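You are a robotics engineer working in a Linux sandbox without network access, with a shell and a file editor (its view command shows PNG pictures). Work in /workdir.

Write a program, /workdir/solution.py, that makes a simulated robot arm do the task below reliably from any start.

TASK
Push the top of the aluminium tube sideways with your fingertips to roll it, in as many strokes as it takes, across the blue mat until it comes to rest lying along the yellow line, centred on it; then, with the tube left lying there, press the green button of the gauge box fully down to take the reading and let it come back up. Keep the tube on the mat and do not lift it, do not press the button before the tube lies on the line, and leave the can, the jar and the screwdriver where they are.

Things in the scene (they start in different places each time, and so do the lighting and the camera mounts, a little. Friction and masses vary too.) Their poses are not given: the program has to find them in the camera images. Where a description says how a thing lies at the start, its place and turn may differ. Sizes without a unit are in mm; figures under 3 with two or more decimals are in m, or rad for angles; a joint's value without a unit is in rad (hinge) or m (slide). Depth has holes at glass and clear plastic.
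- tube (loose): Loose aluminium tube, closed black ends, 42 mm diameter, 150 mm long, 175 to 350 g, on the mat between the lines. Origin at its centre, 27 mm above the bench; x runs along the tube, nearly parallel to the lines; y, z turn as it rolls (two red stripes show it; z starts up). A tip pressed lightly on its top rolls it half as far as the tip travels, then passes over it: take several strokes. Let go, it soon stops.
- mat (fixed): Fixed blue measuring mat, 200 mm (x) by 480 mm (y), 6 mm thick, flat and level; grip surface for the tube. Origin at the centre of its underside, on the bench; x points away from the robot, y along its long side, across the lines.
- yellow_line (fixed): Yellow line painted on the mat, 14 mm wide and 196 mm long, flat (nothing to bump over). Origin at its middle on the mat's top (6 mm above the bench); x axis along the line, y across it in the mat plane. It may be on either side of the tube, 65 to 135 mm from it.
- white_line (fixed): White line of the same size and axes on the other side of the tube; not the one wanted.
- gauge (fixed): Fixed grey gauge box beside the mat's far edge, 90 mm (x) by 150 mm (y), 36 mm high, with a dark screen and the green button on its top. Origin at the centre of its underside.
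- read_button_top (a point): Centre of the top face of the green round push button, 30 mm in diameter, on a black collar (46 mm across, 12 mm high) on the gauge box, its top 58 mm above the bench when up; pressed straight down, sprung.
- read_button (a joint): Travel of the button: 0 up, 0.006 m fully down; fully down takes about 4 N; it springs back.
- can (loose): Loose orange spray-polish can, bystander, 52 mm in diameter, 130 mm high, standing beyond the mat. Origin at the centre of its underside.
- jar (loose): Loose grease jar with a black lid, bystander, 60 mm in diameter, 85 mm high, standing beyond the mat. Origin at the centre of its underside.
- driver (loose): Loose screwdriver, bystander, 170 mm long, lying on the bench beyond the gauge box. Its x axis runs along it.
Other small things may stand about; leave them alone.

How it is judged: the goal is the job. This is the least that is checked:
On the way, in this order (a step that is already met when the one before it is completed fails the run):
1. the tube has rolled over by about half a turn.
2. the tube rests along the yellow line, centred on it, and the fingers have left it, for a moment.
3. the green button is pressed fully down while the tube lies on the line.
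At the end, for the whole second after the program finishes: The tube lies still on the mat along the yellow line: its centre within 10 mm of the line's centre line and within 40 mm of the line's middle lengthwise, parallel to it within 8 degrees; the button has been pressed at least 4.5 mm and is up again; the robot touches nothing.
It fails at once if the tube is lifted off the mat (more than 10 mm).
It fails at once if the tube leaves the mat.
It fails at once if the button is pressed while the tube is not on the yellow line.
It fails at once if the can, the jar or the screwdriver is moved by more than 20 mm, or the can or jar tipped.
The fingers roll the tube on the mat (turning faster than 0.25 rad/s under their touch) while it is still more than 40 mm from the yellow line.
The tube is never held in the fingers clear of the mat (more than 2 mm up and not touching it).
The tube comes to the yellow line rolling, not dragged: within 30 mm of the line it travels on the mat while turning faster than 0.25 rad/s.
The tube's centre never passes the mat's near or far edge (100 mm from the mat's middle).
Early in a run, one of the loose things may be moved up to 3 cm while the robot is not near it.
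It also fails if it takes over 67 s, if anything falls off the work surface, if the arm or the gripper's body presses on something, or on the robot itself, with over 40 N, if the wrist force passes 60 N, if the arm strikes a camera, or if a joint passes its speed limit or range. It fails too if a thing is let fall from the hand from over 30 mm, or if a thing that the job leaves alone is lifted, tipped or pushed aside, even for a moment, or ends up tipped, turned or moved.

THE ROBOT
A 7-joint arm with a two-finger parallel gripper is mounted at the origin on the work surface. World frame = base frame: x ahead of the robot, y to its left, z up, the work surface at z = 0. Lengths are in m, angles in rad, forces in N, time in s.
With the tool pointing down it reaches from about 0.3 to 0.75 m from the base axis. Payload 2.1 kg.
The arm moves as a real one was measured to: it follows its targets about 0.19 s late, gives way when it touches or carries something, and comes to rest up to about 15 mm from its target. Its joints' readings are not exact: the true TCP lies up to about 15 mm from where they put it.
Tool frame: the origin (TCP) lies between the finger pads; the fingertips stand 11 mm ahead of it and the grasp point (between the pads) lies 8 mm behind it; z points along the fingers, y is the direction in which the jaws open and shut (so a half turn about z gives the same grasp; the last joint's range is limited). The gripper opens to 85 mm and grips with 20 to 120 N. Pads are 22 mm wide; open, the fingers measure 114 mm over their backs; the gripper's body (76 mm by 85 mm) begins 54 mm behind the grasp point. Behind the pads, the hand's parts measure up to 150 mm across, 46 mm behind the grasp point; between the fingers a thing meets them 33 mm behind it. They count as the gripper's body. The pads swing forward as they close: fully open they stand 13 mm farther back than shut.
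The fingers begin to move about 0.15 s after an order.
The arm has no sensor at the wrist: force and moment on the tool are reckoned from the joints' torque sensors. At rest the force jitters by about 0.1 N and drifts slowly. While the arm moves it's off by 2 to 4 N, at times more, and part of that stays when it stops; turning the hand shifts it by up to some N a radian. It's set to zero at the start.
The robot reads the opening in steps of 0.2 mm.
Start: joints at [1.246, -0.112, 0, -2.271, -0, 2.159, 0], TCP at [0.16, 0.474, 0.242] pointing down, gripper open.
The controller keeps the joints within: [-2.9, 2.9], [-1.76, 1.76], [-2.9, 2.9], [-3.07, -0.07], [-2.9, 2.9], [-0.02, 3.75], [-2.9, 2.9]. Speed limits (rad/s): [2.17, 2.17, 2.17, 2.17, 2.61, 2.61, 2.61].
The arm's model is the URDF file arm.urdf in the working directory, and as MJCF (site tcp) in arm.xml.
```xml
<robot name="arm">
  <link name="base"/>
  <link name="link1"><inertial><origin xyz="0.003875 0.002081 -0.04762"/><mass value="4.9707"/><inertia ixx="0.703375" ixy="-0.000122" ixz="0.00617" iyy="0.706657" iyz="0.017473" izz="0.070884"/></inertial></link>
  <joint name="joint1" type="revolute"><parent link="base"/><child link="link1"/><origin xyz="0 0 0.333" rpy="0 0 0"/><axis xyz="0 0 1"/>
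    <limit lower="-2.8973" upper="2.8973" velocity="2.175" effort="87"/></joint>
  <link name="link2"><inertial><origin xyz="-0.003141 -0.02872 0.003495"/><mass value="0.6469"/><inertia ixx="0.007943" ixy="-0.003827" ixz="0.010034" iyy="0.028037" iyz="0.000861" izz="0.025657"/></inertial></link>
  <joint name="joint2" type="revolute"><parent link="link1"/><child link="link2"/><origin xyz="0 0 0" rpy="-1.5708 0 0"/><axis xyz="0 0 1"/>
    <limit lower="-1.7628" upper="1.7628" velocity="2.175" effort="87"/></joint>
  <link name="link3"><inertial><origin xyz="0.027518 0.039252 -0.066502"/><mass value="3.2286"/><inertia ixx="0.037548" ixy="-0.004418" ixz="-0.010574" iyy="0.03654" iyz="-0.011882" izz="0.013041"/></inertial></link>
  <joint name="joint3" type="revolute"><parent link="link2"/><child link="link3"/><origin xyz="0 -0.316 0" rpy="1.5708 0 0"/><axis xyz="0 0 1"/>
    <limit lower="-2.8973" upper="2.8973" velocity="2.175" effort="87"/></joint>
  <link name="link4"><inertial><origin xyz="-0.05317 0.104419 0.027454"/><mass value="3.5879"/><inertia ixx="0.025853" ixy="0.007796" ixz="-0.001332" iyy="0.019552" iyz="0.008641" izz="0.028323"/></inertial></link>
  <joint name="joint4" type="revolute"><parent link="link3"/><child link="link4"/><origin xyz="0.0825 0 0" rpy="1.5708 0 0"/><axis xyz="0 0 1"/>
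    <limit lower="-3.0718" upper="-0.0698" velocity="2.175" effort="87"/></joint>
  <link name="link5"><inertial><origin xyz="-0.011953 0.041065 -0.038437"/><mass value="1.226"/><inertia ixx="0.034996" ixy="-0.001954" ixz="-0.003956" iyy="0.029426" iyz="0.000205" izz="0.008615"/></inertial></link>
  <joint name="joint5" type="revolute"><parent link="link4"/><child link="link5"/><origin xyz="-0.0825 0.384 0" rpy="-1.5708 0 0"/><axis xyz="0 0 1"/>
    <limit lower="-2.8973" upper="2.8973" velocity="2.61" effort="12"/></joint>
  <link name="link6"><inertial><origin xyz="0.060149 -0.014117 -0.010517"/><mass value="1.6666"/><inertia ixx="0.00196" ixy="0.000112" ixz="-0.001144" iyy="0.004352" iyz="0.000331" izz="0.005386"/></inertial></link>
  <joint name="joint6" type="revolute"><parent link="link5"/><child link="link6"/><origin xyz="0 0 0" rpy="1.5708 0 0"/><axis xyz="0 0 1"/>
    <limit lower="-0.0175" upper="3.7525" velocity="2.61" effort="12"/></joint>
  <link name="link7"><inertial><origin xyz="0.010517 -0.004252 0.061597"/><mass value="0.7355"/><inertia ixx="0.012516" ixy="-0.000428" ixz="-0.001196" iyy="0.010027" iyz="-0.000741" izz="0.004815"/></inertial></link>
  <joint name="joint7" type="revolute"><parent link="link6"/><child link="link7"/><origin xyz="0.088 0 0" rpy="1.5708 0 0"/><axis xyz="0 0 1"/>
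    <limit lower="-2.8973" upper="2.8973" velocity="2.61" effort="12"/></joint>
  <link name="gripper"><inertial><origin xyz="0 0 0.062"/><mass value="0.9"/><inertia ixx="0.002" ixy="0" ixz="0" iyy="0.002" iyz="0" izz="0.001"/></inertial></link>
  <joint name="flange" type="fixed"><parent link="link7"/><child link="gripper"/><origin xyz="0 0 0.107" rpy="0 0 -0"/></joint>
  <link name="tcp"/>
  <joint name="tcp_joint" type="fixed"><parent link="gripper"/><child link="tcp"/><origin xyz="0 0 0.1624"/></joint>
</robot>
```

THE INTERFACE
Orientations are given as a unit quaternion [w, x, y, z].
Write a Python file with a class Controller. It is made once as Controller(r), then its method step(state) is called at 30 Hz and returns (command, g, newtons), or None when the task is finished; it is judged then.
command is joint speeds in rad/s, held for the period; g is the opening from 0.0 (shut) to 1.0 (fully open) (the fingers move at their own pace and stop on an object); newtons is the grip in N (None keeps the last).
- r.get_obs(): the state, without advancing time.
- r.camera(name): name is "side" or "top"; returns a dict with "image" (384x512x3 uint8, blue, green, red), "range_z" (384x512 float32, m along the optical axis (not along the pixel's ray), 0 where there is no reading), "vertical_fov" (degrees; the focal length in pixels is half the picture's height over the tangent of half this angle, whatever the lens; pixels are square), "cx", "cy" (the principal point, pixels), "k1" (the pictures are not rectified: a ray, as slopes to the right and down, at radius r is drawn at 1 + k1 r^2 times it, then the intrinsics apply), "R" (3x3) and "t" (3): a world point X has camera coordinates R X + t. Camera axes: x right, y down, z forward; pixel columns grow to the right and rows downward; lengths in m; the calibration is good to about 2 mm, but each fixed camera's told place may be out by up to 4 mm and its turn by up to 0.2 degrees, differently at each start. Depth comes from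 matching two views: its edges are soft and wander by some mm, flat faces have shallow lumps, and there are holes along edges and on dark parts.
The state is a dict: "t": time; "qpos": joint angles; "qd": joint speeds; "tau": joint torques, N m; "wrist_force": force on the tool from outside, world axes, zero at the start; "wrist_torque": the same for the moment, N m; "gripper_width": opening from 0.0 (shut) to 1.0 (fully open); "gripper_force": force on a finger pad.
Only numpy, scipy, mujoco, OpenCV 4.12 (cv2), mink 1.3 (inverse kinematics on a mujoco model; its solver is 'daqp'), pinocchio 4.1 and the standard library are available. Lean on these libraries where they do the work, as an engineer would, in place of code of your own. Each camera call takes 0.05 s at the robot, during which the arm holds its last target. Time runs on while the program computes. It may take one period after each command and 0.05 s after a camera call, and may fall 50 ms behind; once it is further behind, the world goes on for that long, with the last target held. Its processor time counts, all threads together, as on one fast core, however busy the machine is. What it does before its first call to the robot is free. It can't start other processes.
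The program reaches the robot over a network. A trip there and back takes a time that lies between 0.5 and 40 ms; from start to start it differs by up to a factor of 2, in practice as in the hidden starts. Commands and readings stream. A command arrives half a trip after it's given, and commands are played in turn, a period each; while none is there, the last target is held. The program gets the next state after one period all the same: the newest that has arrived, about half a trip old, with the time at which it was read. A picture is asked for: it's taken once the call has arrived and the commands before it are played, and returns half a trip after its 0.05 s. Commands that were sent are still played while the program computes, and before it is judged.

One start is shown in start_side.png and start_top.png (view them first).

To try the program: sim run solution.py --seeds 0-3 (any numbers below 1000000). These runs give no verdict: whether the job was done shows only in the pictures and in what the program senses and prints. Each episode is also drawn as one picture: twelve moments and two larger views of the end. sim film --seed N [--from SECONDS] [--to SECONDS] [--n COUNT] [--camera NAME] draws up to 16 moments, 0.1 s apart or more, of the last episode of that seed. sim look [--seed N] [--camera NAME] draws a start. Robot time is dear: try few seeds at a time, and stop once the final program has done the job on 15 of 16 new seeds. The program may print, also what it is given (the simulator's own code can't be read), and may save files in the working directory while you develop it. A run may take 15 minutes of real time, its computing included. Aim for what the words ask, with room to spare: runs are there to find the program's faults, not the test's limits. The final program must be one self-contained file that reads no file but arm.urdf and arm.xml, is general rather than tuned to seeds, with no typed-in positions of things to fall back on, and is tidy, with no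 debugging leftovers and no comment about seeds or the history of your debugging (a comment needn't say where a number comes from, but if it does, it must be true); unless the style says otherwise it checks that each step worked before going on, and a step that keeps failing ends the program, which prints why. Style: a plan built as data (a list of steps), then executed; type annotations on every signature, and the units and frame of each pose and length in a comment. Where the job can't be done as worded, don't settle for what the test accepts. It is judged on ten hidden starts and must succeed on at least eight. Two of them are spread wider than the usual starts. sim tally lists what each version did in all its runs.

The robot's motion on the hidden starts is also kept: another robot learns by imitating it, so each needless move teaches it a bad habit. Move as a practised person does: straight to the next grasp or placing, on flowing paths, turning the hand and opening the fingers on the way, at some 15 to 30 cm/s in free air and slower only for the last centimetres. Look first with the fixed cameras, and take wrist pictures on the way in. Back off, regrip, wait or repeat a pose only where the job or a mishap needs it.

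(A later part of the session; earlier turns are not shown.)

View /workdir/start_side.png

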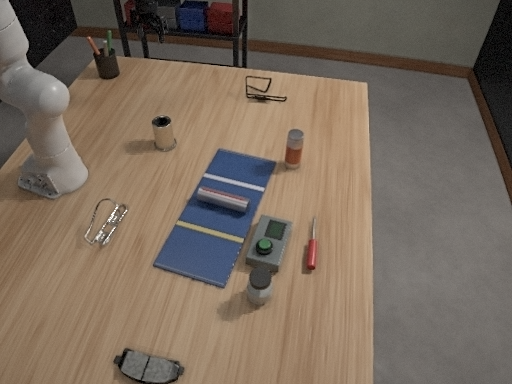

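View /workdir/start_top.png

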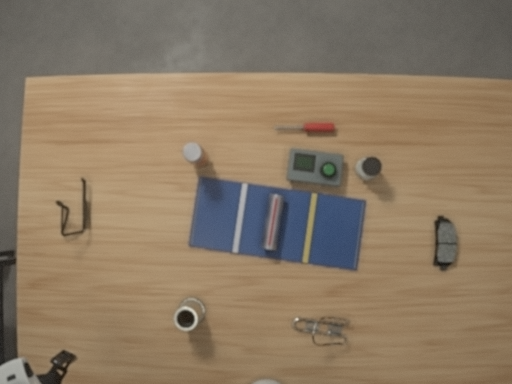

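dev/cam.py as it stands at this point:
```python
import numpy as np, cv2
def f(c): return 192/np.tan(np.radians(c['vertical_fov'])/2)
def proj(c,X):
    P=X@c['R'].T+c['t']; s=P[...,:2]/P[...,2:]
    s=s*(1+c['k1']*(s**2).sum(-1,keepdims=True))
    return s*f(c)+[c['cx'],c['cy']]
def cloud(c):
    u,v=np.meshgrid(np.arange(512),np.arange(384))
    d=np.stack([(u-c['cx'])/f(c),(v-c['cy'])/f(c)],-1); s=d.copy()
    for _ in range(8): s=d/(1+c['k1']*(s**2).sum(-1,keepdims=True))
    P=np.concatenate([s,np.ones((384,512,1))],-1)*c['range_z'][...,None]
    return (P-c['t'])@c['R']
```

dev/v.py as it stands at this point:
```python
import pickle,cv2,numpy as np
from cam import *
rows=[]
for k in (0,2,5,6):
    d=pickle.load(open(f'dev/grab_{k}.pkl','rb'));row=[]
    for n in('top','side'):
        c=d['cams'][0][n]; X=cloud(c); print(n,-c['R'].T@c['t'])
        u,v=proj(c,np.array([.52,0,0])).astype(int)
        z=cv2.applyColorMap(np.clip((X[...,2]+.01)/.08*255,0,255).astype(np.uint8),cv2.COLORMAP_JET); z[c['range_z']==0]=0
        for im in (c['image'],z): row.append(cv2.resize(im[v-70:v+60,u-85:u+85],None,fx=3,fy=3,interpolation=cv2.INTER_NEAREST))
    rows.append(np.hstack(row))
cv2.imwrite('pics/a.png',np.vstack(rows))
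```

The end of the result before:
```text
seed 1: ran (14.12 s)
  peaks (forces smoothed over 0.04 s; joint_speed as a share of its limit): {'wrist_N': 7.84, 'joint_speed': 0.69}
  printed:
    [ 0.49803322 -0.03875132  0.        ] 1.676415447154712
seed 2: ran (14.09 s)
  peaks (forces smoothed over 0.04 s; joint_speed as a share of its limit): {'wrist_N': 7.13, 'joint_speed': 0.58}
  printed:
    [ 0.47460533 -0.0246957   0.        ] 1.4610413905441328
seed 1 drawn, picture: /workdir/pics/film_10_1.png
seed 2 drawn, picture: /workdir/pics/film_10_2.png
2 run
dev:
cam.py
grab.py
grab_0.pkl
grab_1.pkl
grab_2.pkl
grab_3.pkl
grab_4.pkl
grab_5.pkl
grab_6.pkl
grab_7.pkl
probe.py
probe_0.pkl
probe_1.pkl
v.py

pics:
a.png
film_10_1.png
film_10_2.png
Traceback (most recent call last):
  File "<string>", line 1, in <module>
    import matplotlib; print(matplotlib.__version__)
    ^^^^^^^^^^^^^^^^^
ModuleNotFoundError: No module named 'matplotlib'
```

```bash
cd /workdir; cat > dev/v.py <<'E'
import pickle,cv2,numpy as np
from cam import *
np.set_printoptions(precision=1,suppress=True,linewidth=200)
rows=[]
for k in (0,1):
    log,pics=pickle.load(open(f'dev/probe_{k}.pkl','rb'))
    for l in log[::4]:
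        print('%.2f'%l['t'],l['pd']*1e3,(l['p']-l['pd'])*1e3,l['wrist_force'],(l['qpos']-l['qr'])*1e3,'%.2f'%l['gripper_width'])
    r1=[];r2=[]
    for st,cs in pics[1:5]:
        c=cs['side']; X=cloud(c)
        u,v=proj(c,np.array([.49,-.03,0.08])).astype(int)
        z=cv2.applyColorMap(np.clip((X[...,2]+.01)/.2*255,0,255).astype(np.uint8),cv2.COLORMAP_JET); z[c['range_z']==0]=0
        im=cv2.resize(c['image'][v-65:v+45,u-50:u+50],None,fx=5,fy=5,interpolation=cv2.INTER_CUBIC)
        l=min(log,key=lambda l:abs(l['t']-st['t'])); uv=(proj(c,l['p']-[0,0,.011])-[u-50,v-65]+.5)*5
        cv2.circle(im,tuple(uv.astype(int)),3,(0,255,0),-1)
        r1.append(im); r2.append(cv2.resize(z[v-65:v+45,u-50:u+50],None,fx=5,fy=5,interpolation=cv2.INTER_NEAREST))
    rows+=[np.hstack(r1),np.hstack(r2)]
cv2.imwrite('pics/a.png',np.vstack(rows))
E
python3 dev/v.py
```

View /workdir/pics/a.png

View /workdir/pics/film_10_1.png

```text
0.00 [159.5 473.7 241.9] [-0.  0.  0.] [0. 0. 0.] [ 0.1  0.6  0.   0.9  0.  -1.2  0.1] 1.00
0.23 [162.5 470.4 241.5] [-3.   3.3  0.4] [ 0.  -0.3 -0.2] [ 7.9  6.5 -0.   8.7  0.  -3.  10. ] 1.00
0.37 [174.9 456.8 239.9] [-14.9  16.6   1.8] [ 0.1 -0.2  0.2] [ 39.8  29.9  -0.   38.6   0.  -10.1  51.4] 0.83
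0.50 [199.4 429.6 236.6] [-34.1  39.3   2.6] [-2.5 -0.3  1.2] [ 95.6  71.    0.   86.8   0.  -22.7 127. ] 0.60
0.63 [235.7 389.5 231.8] [-53.4  63.8   2.7] [-0.   2.5 -1.7] [161.8 108.6  -0.1 128.    0.  -38.1 209.4] 0.36
0.77 [280.5 339.9 225.8] [-66.4  83.5   3.9] [-1.9  0.6 -1.1] [223.8 115.   -2.2 137.    0.  -48.8 283.9] 0.11
0.90 [329.4 285.9 219.3] [-71.2  93.4   6. ] [-3.   0.6 -1.3] [265.5  80.5  -7.8 105.8   0.  -53.9 331.9] 0.00
1.03 [376.8 233.4 213. ] [-69.2  91.1   7.6] [ 0.6 -1.3  1. ] [270.3  18.2 -13.7  46.4   0.  -53.8 337.2] 0.00
1.17 [417.9 188.  207.5] [-62.5  78.    8.3] [-0.3 -0.8  0.2] [235.3 -42.3 -16.9 -15.7   0.  -46.1 298.5] 0.00
1.30 [448.5 154.1 203.5] [-53.2  56.6   8.6] [-0.4 -1.1  0.6] [174.6 -84.1 -17.3 -63.1   0.  -30.8 229.8] 0.00
1.43 [466.8 133.9 201. ] [-41.4  31.9   6.5] [ 0.2 -3.   0.1] [108.4 -91.7 -17.3 -81.4   0.  -14.8 150.7] 0.00
1.57 [473.9 126.1 200.1] [-26.   10.4   3.7] [-0.6 -1.5  0.7] [ 52.  -66.9 -17.3 -64.1   0.   -6.6  79.3] 0.00
1.70 [474.6 125.3 200. ] [-12.7  -3.1   0.5] [-1.7 -1.  -0.5] [ 17.1 -34.  -17.3 -36.    0.   -4.5  31.9] 0.00
1.83 [474.6 122.1 197.8] [-7.  -2.5  0.4] [ 0.1 -2.  -2. ] [ 14.2 -15.7 -16.1 -14.7   0.  -10.5  22.7] 0.00
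1.97 [474.6 109.8 189.6] [-6.2 11.6  7.5] [0.  0.5 0.4] [ 38.5 -14.3 -12.6   8.    0.  -33.   45.4] 0.00
2.10 [474.6  87.4 174.7] [-4.8 30.8 20.6] [-1.3  0.6  0.2] [ 75.4 -22.3 -11.3  37.3   0.  -69.9  80.7] 0.00
2.23 [474.6  58.1 155.2] [-1.9 45.7 32.2] [-1.1  3.5  0.6] [ 105.3  -36.1  -11.3   56.8    0.  -101.4  110.4] 0.00
2.37 [474.6  27.3 134.7] [-0.4 50.6 36.6] [1.  1.4 0.1] [ 116.5  -52.   -11.3   53.3    0.  -114.1  123.1] 0.00
2.50 [474.6   0.9 117.1] [-0.5 45.2 33.5] [ 0.2 -0.6 -0.5] [ 106.1  -60.2  -11.3   35.7    0.  -106.3  114.8] 0.00
2.63 [474.6 -16.6 105.4] [-1.5 31.6 24.7] [ 2.1 -1.8 -0.3] [ 78.  -52.7 -11.3  17.8   0.  -82.7  88.4] 0.00
2.77 [474.6 -23.9 100.5] [-2.5 14.6 13.1] [ 0.2 -0.8 -0.7] [ 42.1 -30.9 -11.3   8.    0.  -52.8  53.3] 0.00
2.90 [474.6 -24.7 100. ] [-2.8  1.4  3.3] [ 0.3  0.4 -1.4] [ 14.3  -7.4 -11.3   6.2   0.  -29.2  25.1] 0.00
3.03 [474.6 -24.7 100. ] [-2.7 -2.5 -0.8] [ 0.6 -2.  -0.5] [  6.1   2.9 -11.3   6.2   0.  -19.3  15.5] 0.00
3.17 [474.6 -24.7 100. ] [-2.3 -1.5 -1. ] [ 0.7 -0.9  0.4] [  6.1   3.7  -9.1   6.2   0.  -17.5  15.1] 0.00
3.30 [474.6 -24.7 100. ] [-2.1 -0.5 -0.9] [ 1.2 -2.   1.2] [  6.1   3.7  -7.2   6.2   0.  -17.   15.1] 0.00
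3.43 [474.6 -24.7 100. ] [-2.1 -0.4 -0.9] [ 1.8 -2.1  1.2] [  6.1   3.7  -7.    6.2   0.  -16.9  15.1] 0.00
3.57 [474.6 -24.7 100. ] [-2.1 -0.4 -0.9] [ 1.7 -2.2  1.3] [  6.1   3.7  -7.    6.2   0.  -16.8  15.1] 0.00
3.70 [474.6 -24.7  99.3] [-2.1 -0.4 -0.3] [ 1.8 -2.3  1.5] [  6.1   2.1  -7.    6.4   0.  -18.6  15.1] 0.00
3.94 [474.6 -24.7  96.7] [-2.  -0.4  2.4] [ 1.7 -2.   1.8] [  6.1  -4.2  -7.    7.2   0.  -25.6  15.1] 0.00
4.08 [474.6 -24.7  94. ] [-1.7 -0.5  5. ] [ 2.7 -2.2  2.1] [  6.1 -10.1  -7.    7.9   0.  -31.   15.1] 0.00
4.21 [474.6 -24.7  91.3] [-1.4 -0.5  6.4] [-0.4 -0.9  2.8] [  6.1 -13.   -7.    8.5   0.  -33.7  15.1] 0.00
4.34 [474.6 -24.7  88.7] [-1.3 -0.5  6.5] [ 2.7 -0.5  1.6] [  6.1 -13.2  -7.    8.7   0.  -34.1  15.1] 0.00
4.47 [474.6 -24.7  86. ] [-1.3 -0.5  6.2] [2.8 0.5 1.9] [  6.1 -12.6  -7.    8.6   0.  -33.8  15.1] 0.00
4.61 [474.6 -24.7  83.3] [-1.3 -0.5  6. ] [ 1.2 -0.2  1.7] [  6.1 -12.1  -7.    8.7   0.  -33.6  15.1] 0.00
4.74 [474.6 -24.7  80.7] [-1.3 -0.5  5.9] [ 2.  -0.3  1.2] [  6.1 -12.   -7.    8.7   0.  -33.6  15.1] 0.00
4.88 [474.6 -24.7  78. ] [-1.2 -0.5  6. ] [ 2.  -1.3  1.1] [  6.1 -12.2  -7.    8.7   0.  -33.7  15.1] 0.00
5.01 [474.6 -24.7  75.3] [-1.2 -0.6  6. ] [ 1.   0.4 -0.2] [  6.1 -12.4  -7.    8.5   0.  -33.7  15.1] 0.00
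5.14 [474.6 -24.7  72.7] [-1.2 -0.6  6. ] [ 0.5 -1.5  1.1] [  6.1 -12.6  -7.    8.4   0.  -33.7  15.1] 0.00
5.28 [474.6 -24.7  70. ] [-1.2 -0.6  6. ] [-0.3 -1.   1.3] [  6.1 -12.7  -7.    8.3   0.  -33.7  15.1] 0.00
5.41 [474.6 -24.7  67.3] [-1.2 -0.6  6. ] [-1.1 -0.1  2.8] [  6.1 -12.8  -7.    8.2   0.  -33.7  15.1] 0.00
5.54 [474.6 -24.7  64.7] [-1.1 -0.6  6. ] [-1.2 -0.6  1.4] [  6.1 -12.9  -7.    8.1   0.  -33.8  15.1] 0.00
5.67 [474.6 -24.7  62. ] [-1.1 -0.6  6. ] [ 0.4 -1.1  1.7] [  6.1 -13.1  -7.    8.    0.  -33.8  15.1] 0.00
5.81 [474.6 -24.7  59.3] [-1.1 -0.6  6. ] [-0.3 -1.1  2.2] [  6.1 -13.2  -7.    7.9   0.  -33.8  15.1] 0.00
5.94 [474.6 -24.7  58.7] [-0.9 -0.6  5.5] [-2.8 -0.2  7.6] [  6.1 -11.5  -7.    7.8   0.  -31.2  15.1] -0.00
6.08 [474.6 -24.7  58.7] [-0.9 -0.6  5.5] [-2.6 -0.   7.2] [  6.1 -11.5  -7.    7.8   0.  -31.2  15.1] -0.00
6.21 [474.6 -24.7  58.7] [-0.9 -0.6  5.4] [-2.4  0.1  7.2] [  6.1 -11.5  -7.    7.8   0.  -31.2  15.1] -0.00
6.34 [474.6 -24.7  58.7] [-0.9 -0.6  5.5] [-2.3 -0.1  7.1] [  6.1 -11.5  -7.    7.8   0.  -31.2  15.1] -0.00
6.47 [474.6 -24.7  58.7] [-0.9 -0.6  5.5] [-2.4 -0.1  7.1] [  6.1 -11.5  -7.    7.8   0.  -31.2  15.1] -0.00
6.61 [474.6 -24.7  58.7] [-0.9 -0.6  5.5] [-2.4 -0.1  6.9] [  6.1 -11.5  -7.    7.8   0.  -31.2  15.1] -0.00
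6.84 [474.6 -24.9  58.7] [-0.8 -0.4  5.5] [-2.3 -0.   7.1] [  6.5 -11.5  -7.    7.9   0.  -31.2  15.6] -0.00
6.97 [474.4 -26.9  58.7] [-0.6  1.5  5.5] [-2.3 -0.1  7.1] [ 10.6 -11.3  -7.    8.2   0.  -31.3  19.7] -0.00
7.11 [473.9 -31.2  58.7] [-0.1  5.8  5.5] [-2.5  0.1  7.1] [ 19.7 -10.8  -7.    8.9   0.  -31.6  28.8] -0.00
7.24 [473.2 -37.1  58.7] [ 0.4 10.2  5.4] [-4.6  0.9  7.1] [ 28.9 -10.3  -7.    9.6   0.  -31.8  38.1] -0.00
7.38 [472.6 -43.   58.7] [ 0.7 11.5  5.4] [-2.   2.7  6.3] [ 31.8 -10.   -7.   10.    0.  -32.   41.2] -0.00
7.51 [472.1 -47.4  58.7] [0.7 9.3 5.4] [-3.2  0.1  4.8] [ 27.1  -9.9  -7.   10.2   0.  -32.1  37. ] -0.00
7.64 [471.9 -49.3  58.7] [0.3 5.  5.3] [-3.   0.2  5.3] [ 18.1  -9.8  -7.   10.1   0.  -32.1  28.4] -0.00
7.78 [471.9 -49.5  58.7] [-0.1  1.3  5.3] [-2.5  1.8  4.4] [ 10.2  -9.8  -7.   10.    0.  -32.1  20.6] -0.00
7.91 [471.9 -49.5  58.7] [-0.3 -0.   5.3] [-1.7 -0.1  3.8] [  7.4  -9.8  -7.   10.    0.  -32.1  17.6] -0.00
8.04 [471.9 -49.5  58.7] [-0.3 -0.   5.3] [-1.5  0.1  4.2] [  7.4  -9.8  -7.   10.    0.  -32.1  17.3] -0.00
8.18 [471.9 -49.5  58.7] [-0.3 -0.   5.3] [-1.7  0.   4.3] [  7.4  -9.8  -7.   10.    0.  -32.1  17.3] -0.00
8.31 [471.9 -49.5  58.7] [-0.3 -0.   5.3] [-1.8  0.2  4.3] [  7.4  -9.8  -7.   10.    0.  -32.1  17.3] -0.00
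8.55 [471.8 -49.8  58.7] [-0.3  0.2  5.3] [-1.7  0.1  4.3] [  7.8  -9.8  -7.   10.    0.  -32.1  17.7] -0.00
8.68 [471.6 -51.7  58.7] [-0.1  2.1  5.3] [-1.6  0.1  4.4] [ 12.   -9.8  -7.   10.    0.  -32.1  21.8] -0.00
8.82 [471.2 -56.   58.7] [0.4 6.2 5.3] [-0.8 -0.6  4.2] [ 20.7  -9.9  -7.   10.    0.  -32.1  29.9] -0.00
8.95 [470.5 -62.   58.7] [ 0.8 10.   5.3] [0.1 1.3 1.7] [ 28.6 -10.1  -7.    9.5   0.  -31.8  37.5] -0.00
9.08 [469.8 -67.9  58.7] [ 0.8 11.   5. ] [-0.   1.2  1.6] [ 30.7 -10.2  -7.    8.    0.  -29.6  39.9] -0.00
9.22 [469.4 -72.2  58.7] [0.5 8.8 4.3] [-0.1 -1.1  0.6] [ 26.   -8.8  -7.    7.1   0.  -26.6  36. ] -0.00
9.35 [469.2 -74.2  58.7] [-0.   4.7  3.2] [1.  0.6 2. ] [ 17.3  -6.   -7.    6.9   0.  -23.3  28.1] -0.00
9.48 [469.1 -74.4  58.7] [-0.5  1.2  2.2] [-0.5 -0.9  1.1] [  9.9  -3.6  -7.    6.8   0.  -20.6  20.9] 0.00
9.62 [469.1 -74.4  58.7] [-0.6  0.1  1.9] [-1.  -0.9  1.5] [  7.5  -2.7  -7.    6.8   0.  -19.5  18.2] 0.00
9.75 [469.1 -74.4  58.7] [-0.6  0.1  1.9] [-0.7 -0.7  2. ] [  7.5  -2.7  -7.    6.8   0.  -19.5  18. ] 0.00
9.88 [469.1 -74.4  58.7] [-0.6  0.1  1.9] [-0.8 -0.6  1.4] [  7.5  -2.7  -7.    6.8   0.  -19.5  17.9] 0.00
10.02 [469.1 -74.4  58.7] [-0.6  0.1  1.9] [-0.8 -0.9  1.2] [  7.5  -2.7  -7.    6.8   0.  -19.5  17.9] 0.00
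10.25 [469.1 -74.4  59.7] [-0.6  0.1  0.8] [-0.7 -1.   1.1] [  7.5   0.1  -7.    6.9   0.  -16.7  17.9] 0.00
10.38 [469.1 -74.4  67.6] [-0.6  0.1 -7. ] [-0.7 -0.7  1.2] [ 7.5 20.5 -7.   6.9  0.   3.7 17.9] 0.00
10.52 [469.1 -74.4  79.7] [ -0.5   0.  -19. ] [-1.3 -0.6  0.6] [ 7.5 50.7 -7.   5.8  0.  35.2 17.8] 0.00
10.65 [469.1 -74.4  87.6] [  1.2  -0.2 -23.4] [ 1.4  0.6 -0.8] [ 7.5 62.5 -7.   4.4  0.  54.9 17.6] 0.00
10.78 [469.1 -74.4  88.7] [  2.4  -0.4 -16.2] [-0.4 -0.9 -2. ] [ 7.5 45.1 -7.   4.2  0.  42.8 17.6] 0.00
10.92 [469.1 -74.4  88.7] [ 3.4 -0.5 -8.4] [ 1.1 -2.1 -1.4] [ 7.5 26.  -7.   4.2  0.  28.  17.6] 0.00
11.05 [469.1 -74.4  88.7] [ 3.7 -0.5 -5.3] [ 0.6 -2.  -1.1] [ 7.5 18.4 -7.   4.2  0.  22.1 17.6] 0.00
11.18 [469.1 -74.4  88.7] [ 3.5 -0.5 -5.2] [ 0.8 -1.5 -1.1] [ 7.5 17.9 -7.   4.2  0.  21.1 17.6] 0.00
11.32 [469.1 -74.4  88.7] [ 3.4 -0.5 -5.2] [ 0.5 -1.6 -0.3] [ 7.5 17.9 -7.   4.2  0.  20.7 17.6] 0.00
11.56 [469.2 -73.3  88.7] [ 3.3 -1.5 -5.2] [ 0.4 -1.7 -0.4] [ 5.2 18.1 -7.   4.4  0.  20.6 15.4] 0.00
11.69 [470.1 -65.5  88.7] [ 2.4 -9.3 -5.2] [ 0.6 -2.3 -0.3] [-11.4  18.8  -6.9   5.3   0.   20.3  -1.2] 0.00
11.82 [471.4 -53.5  88.7] [  1.4 -19.4  -5.2] [ 0.9 -2.6  0.3] [-36.4  19.2  -3.5   6.    0.   20.  -26.7] 0.00
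11.96 [472.3 -45.6  88.7] [  1.5 -20.3  -5.2] [ 1.3 -2.   0.1] [-41.9  19.1  -0.1   5.9   0.   19.8 -41.9] 0.00
12.09 [472.4 -44.6  88.7] [  2.7 -10.6  -5.2] [-1.2 -1.2 -0.8] [-23.4  19.1   1.7   5.8   0.   19.8 -29.9] 0.00
12.22 [472.4 -44.6  88.7] [ 3.5 -3.3 -5.2] [ 0.9 -1.4 -0.3] [ -8.7  19.1   2.5   5.8   0.   19.8 -18.4] 0.00
12.36 [472.4 -44.6  88.7] [ 3.6 -2.1 -5.2] [ 1.4 -2.4 -0. ] [ -6.3  19.1   2.5   5.8   0.   19.8 -16.3] 0.00
12.49 [472.4 -44.6  88.7] [ 3.6 -2.1 -5.2] [ 0.9 -2.7 -0.4] [ -6.3  19.1   2.5   5.8   0.   19.8 -16.3] 0.00
12.62 [472.4 -44.6  88.7] [ 3.6 -2.1 -5.2] [ 0.4 -2.5 -0.3] [ -6.3  19.1   2.5   5.8   0.   19.8 -16.3] 0.00
0.00 [159.5 473.7 241.9] [-0.  0.  0.] [0. 0. 0.] [ 0.1  0.7  0.   1.   0.  -1.2  0.1] 1.00
0.23 [162.8 470.3 241.5] [-3.3  3.5  0.4] [-0.1 -0.1 -0.1] [ 8.4  6.7 -0.   8.9  0.  -3.  12.6] 1.00
0.37 [176.  456.1 239.9] [-16.   17.3   1.8] [-0.1  1.1 -0.7] [ 42.4  30.5   0.   39.4   0.  -10.2  64.5] 0.83
0.50 [202.4 427.8 236.6] [-36.7  40.9   2.6] [-2.   2.4  0.8] [102.   72.    0.   87.7   0.  -22.7 155.5] 0.60
0.63 [241.3 386.1 231.8] [-57.3  66.3   2.6] [-2.   5.  -0.3] [172.4 107.9  -0.1 127.2   0.  -38.1 255. ] 0.36
0.77 [289.5 334.5 225.8] [-71.3  86.7   4. ] [0.3 4.3 0.9] [237.8 109.4  -2.5 131.4   0.  -48.7 344.2] 0.11
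0.90 [342.  278.4 219.3] [-76.6  96.8   6.1] [0.1 4.2 1.1] [279.9  67.   -8.4  92.7   0.  -53.7 399.7] 0.00
1.03 [393.  223.7 213. ] [-74.9  94.2   7.9] [1.1 1.4 1.7] [281.   -2.6 -14.6  25.5   0.  -52.2 403.2] 0.00
1.17 [437.1 176.5 207.5] [-68.4  80.2   9.1] [2.1 2.7 0.4] [240.6 -68.1 -17.6 -42.6   0.  -42.1 355.1] 0.00
1.30 [470.  141.3 203.5] [-59.6  57.4   9.1] [0.8 1.8 1.7] [ 175.6 -110.7  -17.9  -94.8    0.   -22.4  272.8] 0.00
1.43 [489.7 120.2 201. ] [-46.3  32.6   7.3] [ 0.5  1.8 -0.3] [ 108.1 -110.7  -17.9 -105.2    0.    -7.5  179.3] 0.00
1.57 [497.3 112.1 200.1] [-28.7  10.7   4.4] [ 1.8  1.  -1. ] [ 51.8 -76.9 -17.9 -77.3   0.   -1.9  94.6] 0.00
1.70 [498.  111.2 200. ] [-13.8  -3.3   0.6] [1.6 0.7 0. ] [ 17.2 -37.2 -17.9 -41.3   0.   -1.6  37.6] 0.00
1.83 [498.  108.  197.8] [-7.1 -2.7  0.1] [-1.4  0.9 -0.3] [ 13.9 -16.  -16.3 -16.9   0.   -7.5  24.2] 0.00
1.97 [498.   95.7 189.6] [-6.1 11.7  7.1] [1.3 3.  1.7] [ 37.4 -14.6 -12.5   5.3   0.  -29.9  45. ] 0.00
2.10 [498.   73.3 174.7] [-5.  30.9 20.2] [ 0.9  3.5 -0.5] [ 73.4 -24.4 -11.3  32.2   0.  -67.1  78.9] 0.00
2.23 [498.   44.  155.2] [-2.2 45.7 32.2] [2.6 3.4 1.3] [102.1 -39.  -11.3  50.4   0.  -98.1 107.2] 0.00
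2.37 [498.   13.2 134.7] [-0.7 50.5 36.7] [1.1 3.1 0.2] [ 112.3  -54.3  -11.3   46.6    0.  -109.8  118.9] 0.00
2.50 [498.  -13.2 117.1] [-0.8 45.  33.5] [ 0.3  2.9 -1.1] [ 101.7  -61.1  -11.3   29.7    0.  -101.3  110.3] 0.00
2.63 [498.  -30.7 105.4] [-1.8 31.3 24.5] [0.3 2.8 0.5] [ 74.4 -52.3 -11.3  13.6   0.  -78.3  84.7] 0.00
2.77 [498.  -38.  100.5] [-2.8 14.3 12.8] [0.3 2.1 0.5] [ 40.  -29.9 -11.3   5.8   0.  -50.1  51.2] 0.00
2.90 [498.  -38.8 100. ] [-3.1  1.1  2.9] [-0.5  2.6 -0.8] [ 13.5  -6.8 -11.3   5.1   0.  -27.7  24.4] 0.00
3.03 [498.  -38.8 100. ] [-3.2 -2.7 -1.1] [2.1 2.5 1.1] [  5.9   2.9 -11.3   5.1   0.  -18.5  15.3] 0.00
3.17 [498.  -38.8 100. ] [-2.8 -1.5 -1.3] [1.5 2.7 0.2] [  5.9   3.5  -8.9   5.1   0.  -16.8  15. ] 0.00
3.30 [498.  -38.8 100. ] [-2.5 -0.5 -1.2] [1.2 1.6 0.3] [  5.9   3.5  -6.9   5.1   0.  -16.3  15. ] 0.00
3.43 [498.  -38.8 100. ] [-2.5 -0.4 -1.2] [0.7 2.1 0.5] [  5.9   3.5  -6.7   5.1   0.  -16.2  15. ] 0.00
3.57 [498.  -38.8 100. ] [-2.5 -0.4 -1.2] [1.  2.3 0.4] [  5.9   3.5  -6.7   5.1   0.  -16.2  15. ] 0.00
3.70 [498.  -38.8  99.3] [-2.5 -0.4 -0.5] [1.1 2.4 0.2] [  5.9   2.   -6.7   5.3   0.  -17.8  15. ] 0.00
3.94 [498.  -38.8  96.7] [-2.5 -0.4  2.1] [1.3 2.7 0.4] [  5.9  -4.   -6.7   6.1   0.  -24.4  15. ] 0.00
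4.08 [498.  -38.8  94. ] [-2.1 -0.4  4.8] [ 0.4  3.5 -0.6] [  5.9  -9.6  -6.7   6.8   0.  -29.7  15. ] 0.00
4.21 [498.  -38.8  91.3] [-1.8 -0.5  6.2] [ 1.   1.8 -1.1] [  5.9 -12.6  -6.7   7.4   0.  -32.4  15. ] 0.00
4.34 [498.  -38.8  88.7] [-1.6 -0.5  6.4] [-1.   3.1 -0.5] [  5.9 -12.6  -6.7   8.    0.  -33.2  15. ] 0.00
4.47 [498.  -38.8  86. ] [-1.5 -0.5  6.1] [ 0.1  0.2 -0.3] [  5.9 -11.7  -6.7   8.5   0.  -33.1  15. ] 0.00
4.61 [498.  -38.8  83.3] [-1.4 -0.5  5.9] [0.3 1.6 1.7] [  5.9 -11.   -6.7   8.7   0.  -33.   15. ] 0.00
4.74 [498.  -38.8  80.7] [-1.4 -0.5  5.8] [1.4 2.8 0.5] [  5.9 -10.9  -6.7   8.8   0.  -33.   15. ] 0.00
4.88 [498.  -38.8  78. ] [-1.4 -0.5  5.8] [2.3 1.3 2.6] [  5.9 -11.   -6.7   8.8   0.  -33.   15. ] 0.00
5.01 [498.  -38.8  75.3] [-1.3 -0.5  5.9] [1.5 0.8 1. ] [  5.9 -11.2  -6.7   8.7   0.  -33.1  15. ] 0.00
5.14 [498.  -38.8  72.7] [-1.3 -0.6  5.9] [2.7 3.2 2.9] [  5.9 -11.4  -6.7   8.6   0.  -33.1  15. ] 0.00
5.28 [498.  -38.8  70. ] [-1.3 -0.6  5.9] [2.1 3.4 1.3] [  5.9 -11.5  -6.7   8.5   0.  -33.1  15. ] 0.00
5.41 [498.  -38.8  67.3] [-1.3 -0.6  5.9] [1.2 1.4 2.6] [  5.9 -11.6  -6.7   8.3   0.  -33.1  15. ] 0.00
5.54 [498.  -38.8  64.7] [-1.3 -0.6  5.9] [2.3 2.  1. ] [  5.9 -11.7  -6.7   8.2   0.  -33.1  15. ] 0.00
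5.67 [498.  -38.8  62. ] [-1.3 -0.6  5.9] [0.3 2.8 1.2] [  5.9 -11.8  -6.7   8.1   0.  -33.1  15. ] 0.00
5.81 [498.  -38.8  59.3] [-1.3 -0.6  5.9] [1.  0.3 0.9] [  5.9 -12.   -6.7   8.    0.  -33.1  15. ] 0.00
5.94 [498.  -38.8  58. ] [-1.1 -0.6  5.9] [-1.9  2.7  7. ] [  5.9 -11.8  -6.6   8.    0.  -32.3  15. ] -0.00
6.08 [498.  -38.8  58. ] [-1.1 -0.6  5.9] [-2.4  2.6  7. ] [  5.9 -11.8  -6.6   8.    0.  -32.2  15. ] -0.00
6.21 [498.  -38.8  58. ] [-1.1 -0.6  5.9] [-2.5  2.6  7. ] [  5.9 -11.8  -6.6   8.    0.  -32.2  15. ] -0.00
6.34 [498.  -38.8  58. ] [-1.1 -0.6  5.9] [-2.7  2.7  6.9] [  5.9 -11.8  -6.6   8.    0.  -32.2  15. ] -0.00
6.47 [498.  -38.8  58. ] [-1.1 -0.6  5.9] [-2.6  2.7  6.9] [  5.9 -11.8  -6.6   8.    0.  -32.2  15. ] -0.00
6.61 [498.  -38.8  58. ] [-1.1 -0.6  5.9] [-2.6  2.7  6.9] [  5.9 -11.8  -6.6   8.    0.  -32.2  15. ] -0.00
6.84 [498.  -38.8  58. ] [-1.1 -0.5  5.9] [-2.7  2.6  6.9] [  6.  -11.8  -6.6   7.9   0.  -32.2  15.1] -0.00
6.97 [498.2 -40.2  58. ] [-1.2  0.8  5.9] [-2.5  2.7  6.9] [  8.7 -12.4  -6.6   7.    0.  -31.9  17.8] -0.00
7.11 [498.6 -44.   58. ] [-1.6  4.6  5.9] [-2.4  2.8  7. ] [ 16.2 -13.9  -6.6   4.6   0.  -31.   25.3] -0.00
7.24 [499.2 -49.6  58. ] [-2.2  9.4  5.9] [-2.3  2.8  7. ] [ 25.6 -16.4  -6.6   0.7   0.  -29.   35.1] -0.00
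7.38 [499.8 -55.7  58. ] [-2.4 11.7  6.1] [0.1 1.6 9.4] [ 30.  -19.1  -6.6  -3.7   0.  -24.9  39.8] -0.00
7.51 [500.3 -60.6  58. ] [-2.3 10.2  6.5] [1.5 3.1 3.2] [ 26.9 -21.4  -6.6  -7.4   0.  -18.8  37.2] 0.00
7.64 [500.6 -63.1  58. ] [-1.9  6.4  6.5] [5.  1.9 2.8] [ 19.4 -21.3  -6.6  -9.2   0.  -12.2  29.9] 0.00
7.78 [500.7 -63.6  58. ] [-1.4  2.6  6.4] [3.7 3.  4.5] [ 11.9 -20.   -6.6  -7.8   0.  -10.1  22.6] 0.00
7.91 [500.7 -63.6  58. ] [-1.1  0.8  6.4] [2.8 2.2 2.9] [  8.6 -19.1  -6.6  -6.6   0.  -10.1  19.2] 0.00
8.04 [500.7 -63.6  58. ] [-1.1  0.7  6.4] [3.3 1.5 3.7] [  8.4 -19.1  -6.6  -6.6   0.  -10.1  18.7] 0.00
8.18 [500.7 -63.6  58. ] [-1.1  0.7  6.4] [3.3 2.  3.9] [  8.4 -19.1  -6.6  -6.6   0.  -10.1  18.7] 0.00
8.31 [500.7 -63.6  58. ] [-1.1  0.7  6.4] [3.2 2.  3.9] [  8.4 -19.1  -6.6  -6.6   0.  -10.1  18.7] 0.00
8.54 [500.7 -63.7  58. ] [-1.1  0.8  6.4] [3.1 1.9 3.8] [  8.6 -19.1  -6.6  -6.6   0.  -10.1  18.8] 0.00
8.68 [500.8 -65.1  58. ] [-1.3  2.2  6.4] [3.1 1.9 4. ] [ 11.2 -19.8  -6.6  -7.7   0.   -9.7  21.4] 0.00
8.81 [501.2 -68.8  58. ] [-1.7  5.9  6.4] [2.9 2.4 4.1] [ 18.4 -21.7  -6.6 -10.8   0.   -8.5  28.2] 0.00
8.94 [501.8 -74.5  58. ] [-2.1 10.1  6.4] [2.2 2.6 2.4] [ 26.4 -24.   -6.6 -14.6   0.   -6.7  35.7] 0.00
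9.07 [502.5 -80.6  58. ] [-2.2 12.   6.4] [3.2 1.7 1.8] [ 29.9 -25.4  -6.6 -17.1   0.   -4.7  39.2] 0.00
9.21 [503.  -85.4  58. ] [-2.  10.6  6.4] [2.5 3.5 4. ] [ 27.2 -24.9  -6.6 -17.1   0.   -3.   37.1] 0.00
9.34 [503.3 -88.   58. ] [-1.5  6.8  6.3] [2.3 3.4 3.3] [ 19.9 -22.9  -6.6 -14.7   0.   -2.   30.4] 0.00
9.47 [503.3 -88.5  58. ] [-0.9  2.6  6. ] [3.6 1.5 2.2] [ 12.  -19.7  -6.6 -11.2   0.   -1.9  23. ] 0.00
9.61 [503.3 -88.5  58. ] [-0.7  0.5  5.7] [2.5 3.4 4. ] [  8.  -17.9  -6.6  -9.1   0.   -1.9  19.1] 0.00
9.74 [503.3 -88.5  58. ] [-0.6  0.3  5.7] [2.6 3.5 4.6] [  7.6 -17.6  -6.6  -8.9   0.   -1.9  18.4] 0.00
9.88 [503.3 -88.5  58. ] [-0.6  0.3  5.7] [2.1 3.5 4.2] [  7.6 -17.6  -6.6  -8.9   0.   -1.9  18.3] 0.00
10.01 [503.3 -88.5  58. ] [-0.6  0.3  5.7] [2.  3.3 4.1] [  7.6 -17.6  -6.6  -8.9   0.   -1.9  18.3] 0.00
10.25 [503.3 -88.5  58.3] [-0.6  0.3  5.4] [2.1 3.2 4.1] [  7.6 -16.8  -6.6  -8.9   0.   -1.1  18.3] 0.00
10.38 [503.3 -88.5  64.3] [-0.6  0.3 -0.6] [2.  3.3 4.1] [ 7.6 -2.7 -6.6 -8.7  0.  13.  18.3] 0.00
10.52 [503.3 -88.5  76.1] [ -0.4   0.3 -12.3] [1.4 3.7 3.4] [ 7.6 24.8 -6.6 -9.   0.  41.1 18.1] 0.00
10.65 [503.3 -88.5  85.7] [ -0.2   0.2 -21.1] [ 1.4  3.4 -0.2] [ 7.6 45.7 -6.6 -8.5  0.  60.2 17.9] 0.00
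10.78 [503.3 -88.5  88. ] [  0.9   0.  -17.9] [2.9 2.  0.1] [ 7.6 41.2 -6.6 -3.4  0.  49.1 17.9] 0.00
10.92 [503.3 -88.5  88. ] [  2.2  -0.1 -10.3] [ 1.4  2.5 -2.2] [ 7.6 25.5 -6.6 -0.5  0.  32.8 17.9] 0.00
11.05 [503.3 -88.5  88. ] [ 2.5 -0.2 -6.3] [ 2.5  3.  -1.2] [ 7.6 16.3 -6.6 -0.5  0.  25.2 17.9] 0.00
11.18 [503.3 -88.5  88. ] [ 2.3 -0.2 -5.8] [ 2.1  2.7 -1.6] [ 7.6 15.  -6.6 -0.5  0.  23.6 17.9] 0.00
11.32 [503.3 -88.5  88. ] [ 2.2 -0.1 -5.8] [ 2.   1.8 -1.7] [ 7.6 15.  -6.6 -0.5  0.  23.2 17.9] 0.00
11.55 [503.3 -88.1  88. ] [ 2.2 -0.5 -5.8] [ 2.3  1.7 -1.7] [ 7.  15.2 -6.6 -0.2  0.  22.9 17.3] 0.00
11.68 [502.6 -82.2  88. ] [ 2.9 -6.4 -5.8] [ 2.2  1.5 -1.9] [-4.3 19.  -6.6  5.4  0.  21.1  6. ] 0.00
11.82 [501.4 -70.5  88. ] [  4.2 -17.1  -5.9] [ 1.   0.1 -1.5] [-26.7  26.   -4.8  15.7   0.   17.4 -16.5] 0.00
11.95 [500.4 -60.9  88. ] [  5.9 -21.3  -5.9] [ 1.9 -0.  -0.3] [-39.5  31.2  -0.3  23.5   0.   14.2 -34.9] 0.00
12.08 [500.1 -58.6  88. ] [  6.8 -13.5  -6.5] [1.1 0.8 0.3] [-26.5  32.2   1.8  23.5   0.   13.6 -31.2] 0.00
12.22 [500.1 -58.6  88. ] [ 6.6 -4.6 -6.9] [ 1.3  2.8 -0.1] [-10.5  30.8   2.7  20.4   0.   13.6 -19.3] 0.00
12.35 [500.1 -58.6  88. ] [ 6.3 -2.2 -6.8] [1.1 0.4 1.2] [ -5.8  29.4   2.7  18.6   0.   13.6 -15.9] 0.00
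12.48 [500.1 -58.6  88. ] [ 6.2 -2.2 -6.6] [0.7 0.8 1.9] [ -5.8  28.6   2.7  18.1   0.   13.6 -15.9] 0.00
12.62 [500.1 -58.6  88. ] [ 6.2 -2.2 -6.6] [0.6 1.  2.5] [ -5.8  28.4   2.7  18.    0.   13.6 -15.9] 0.00
```

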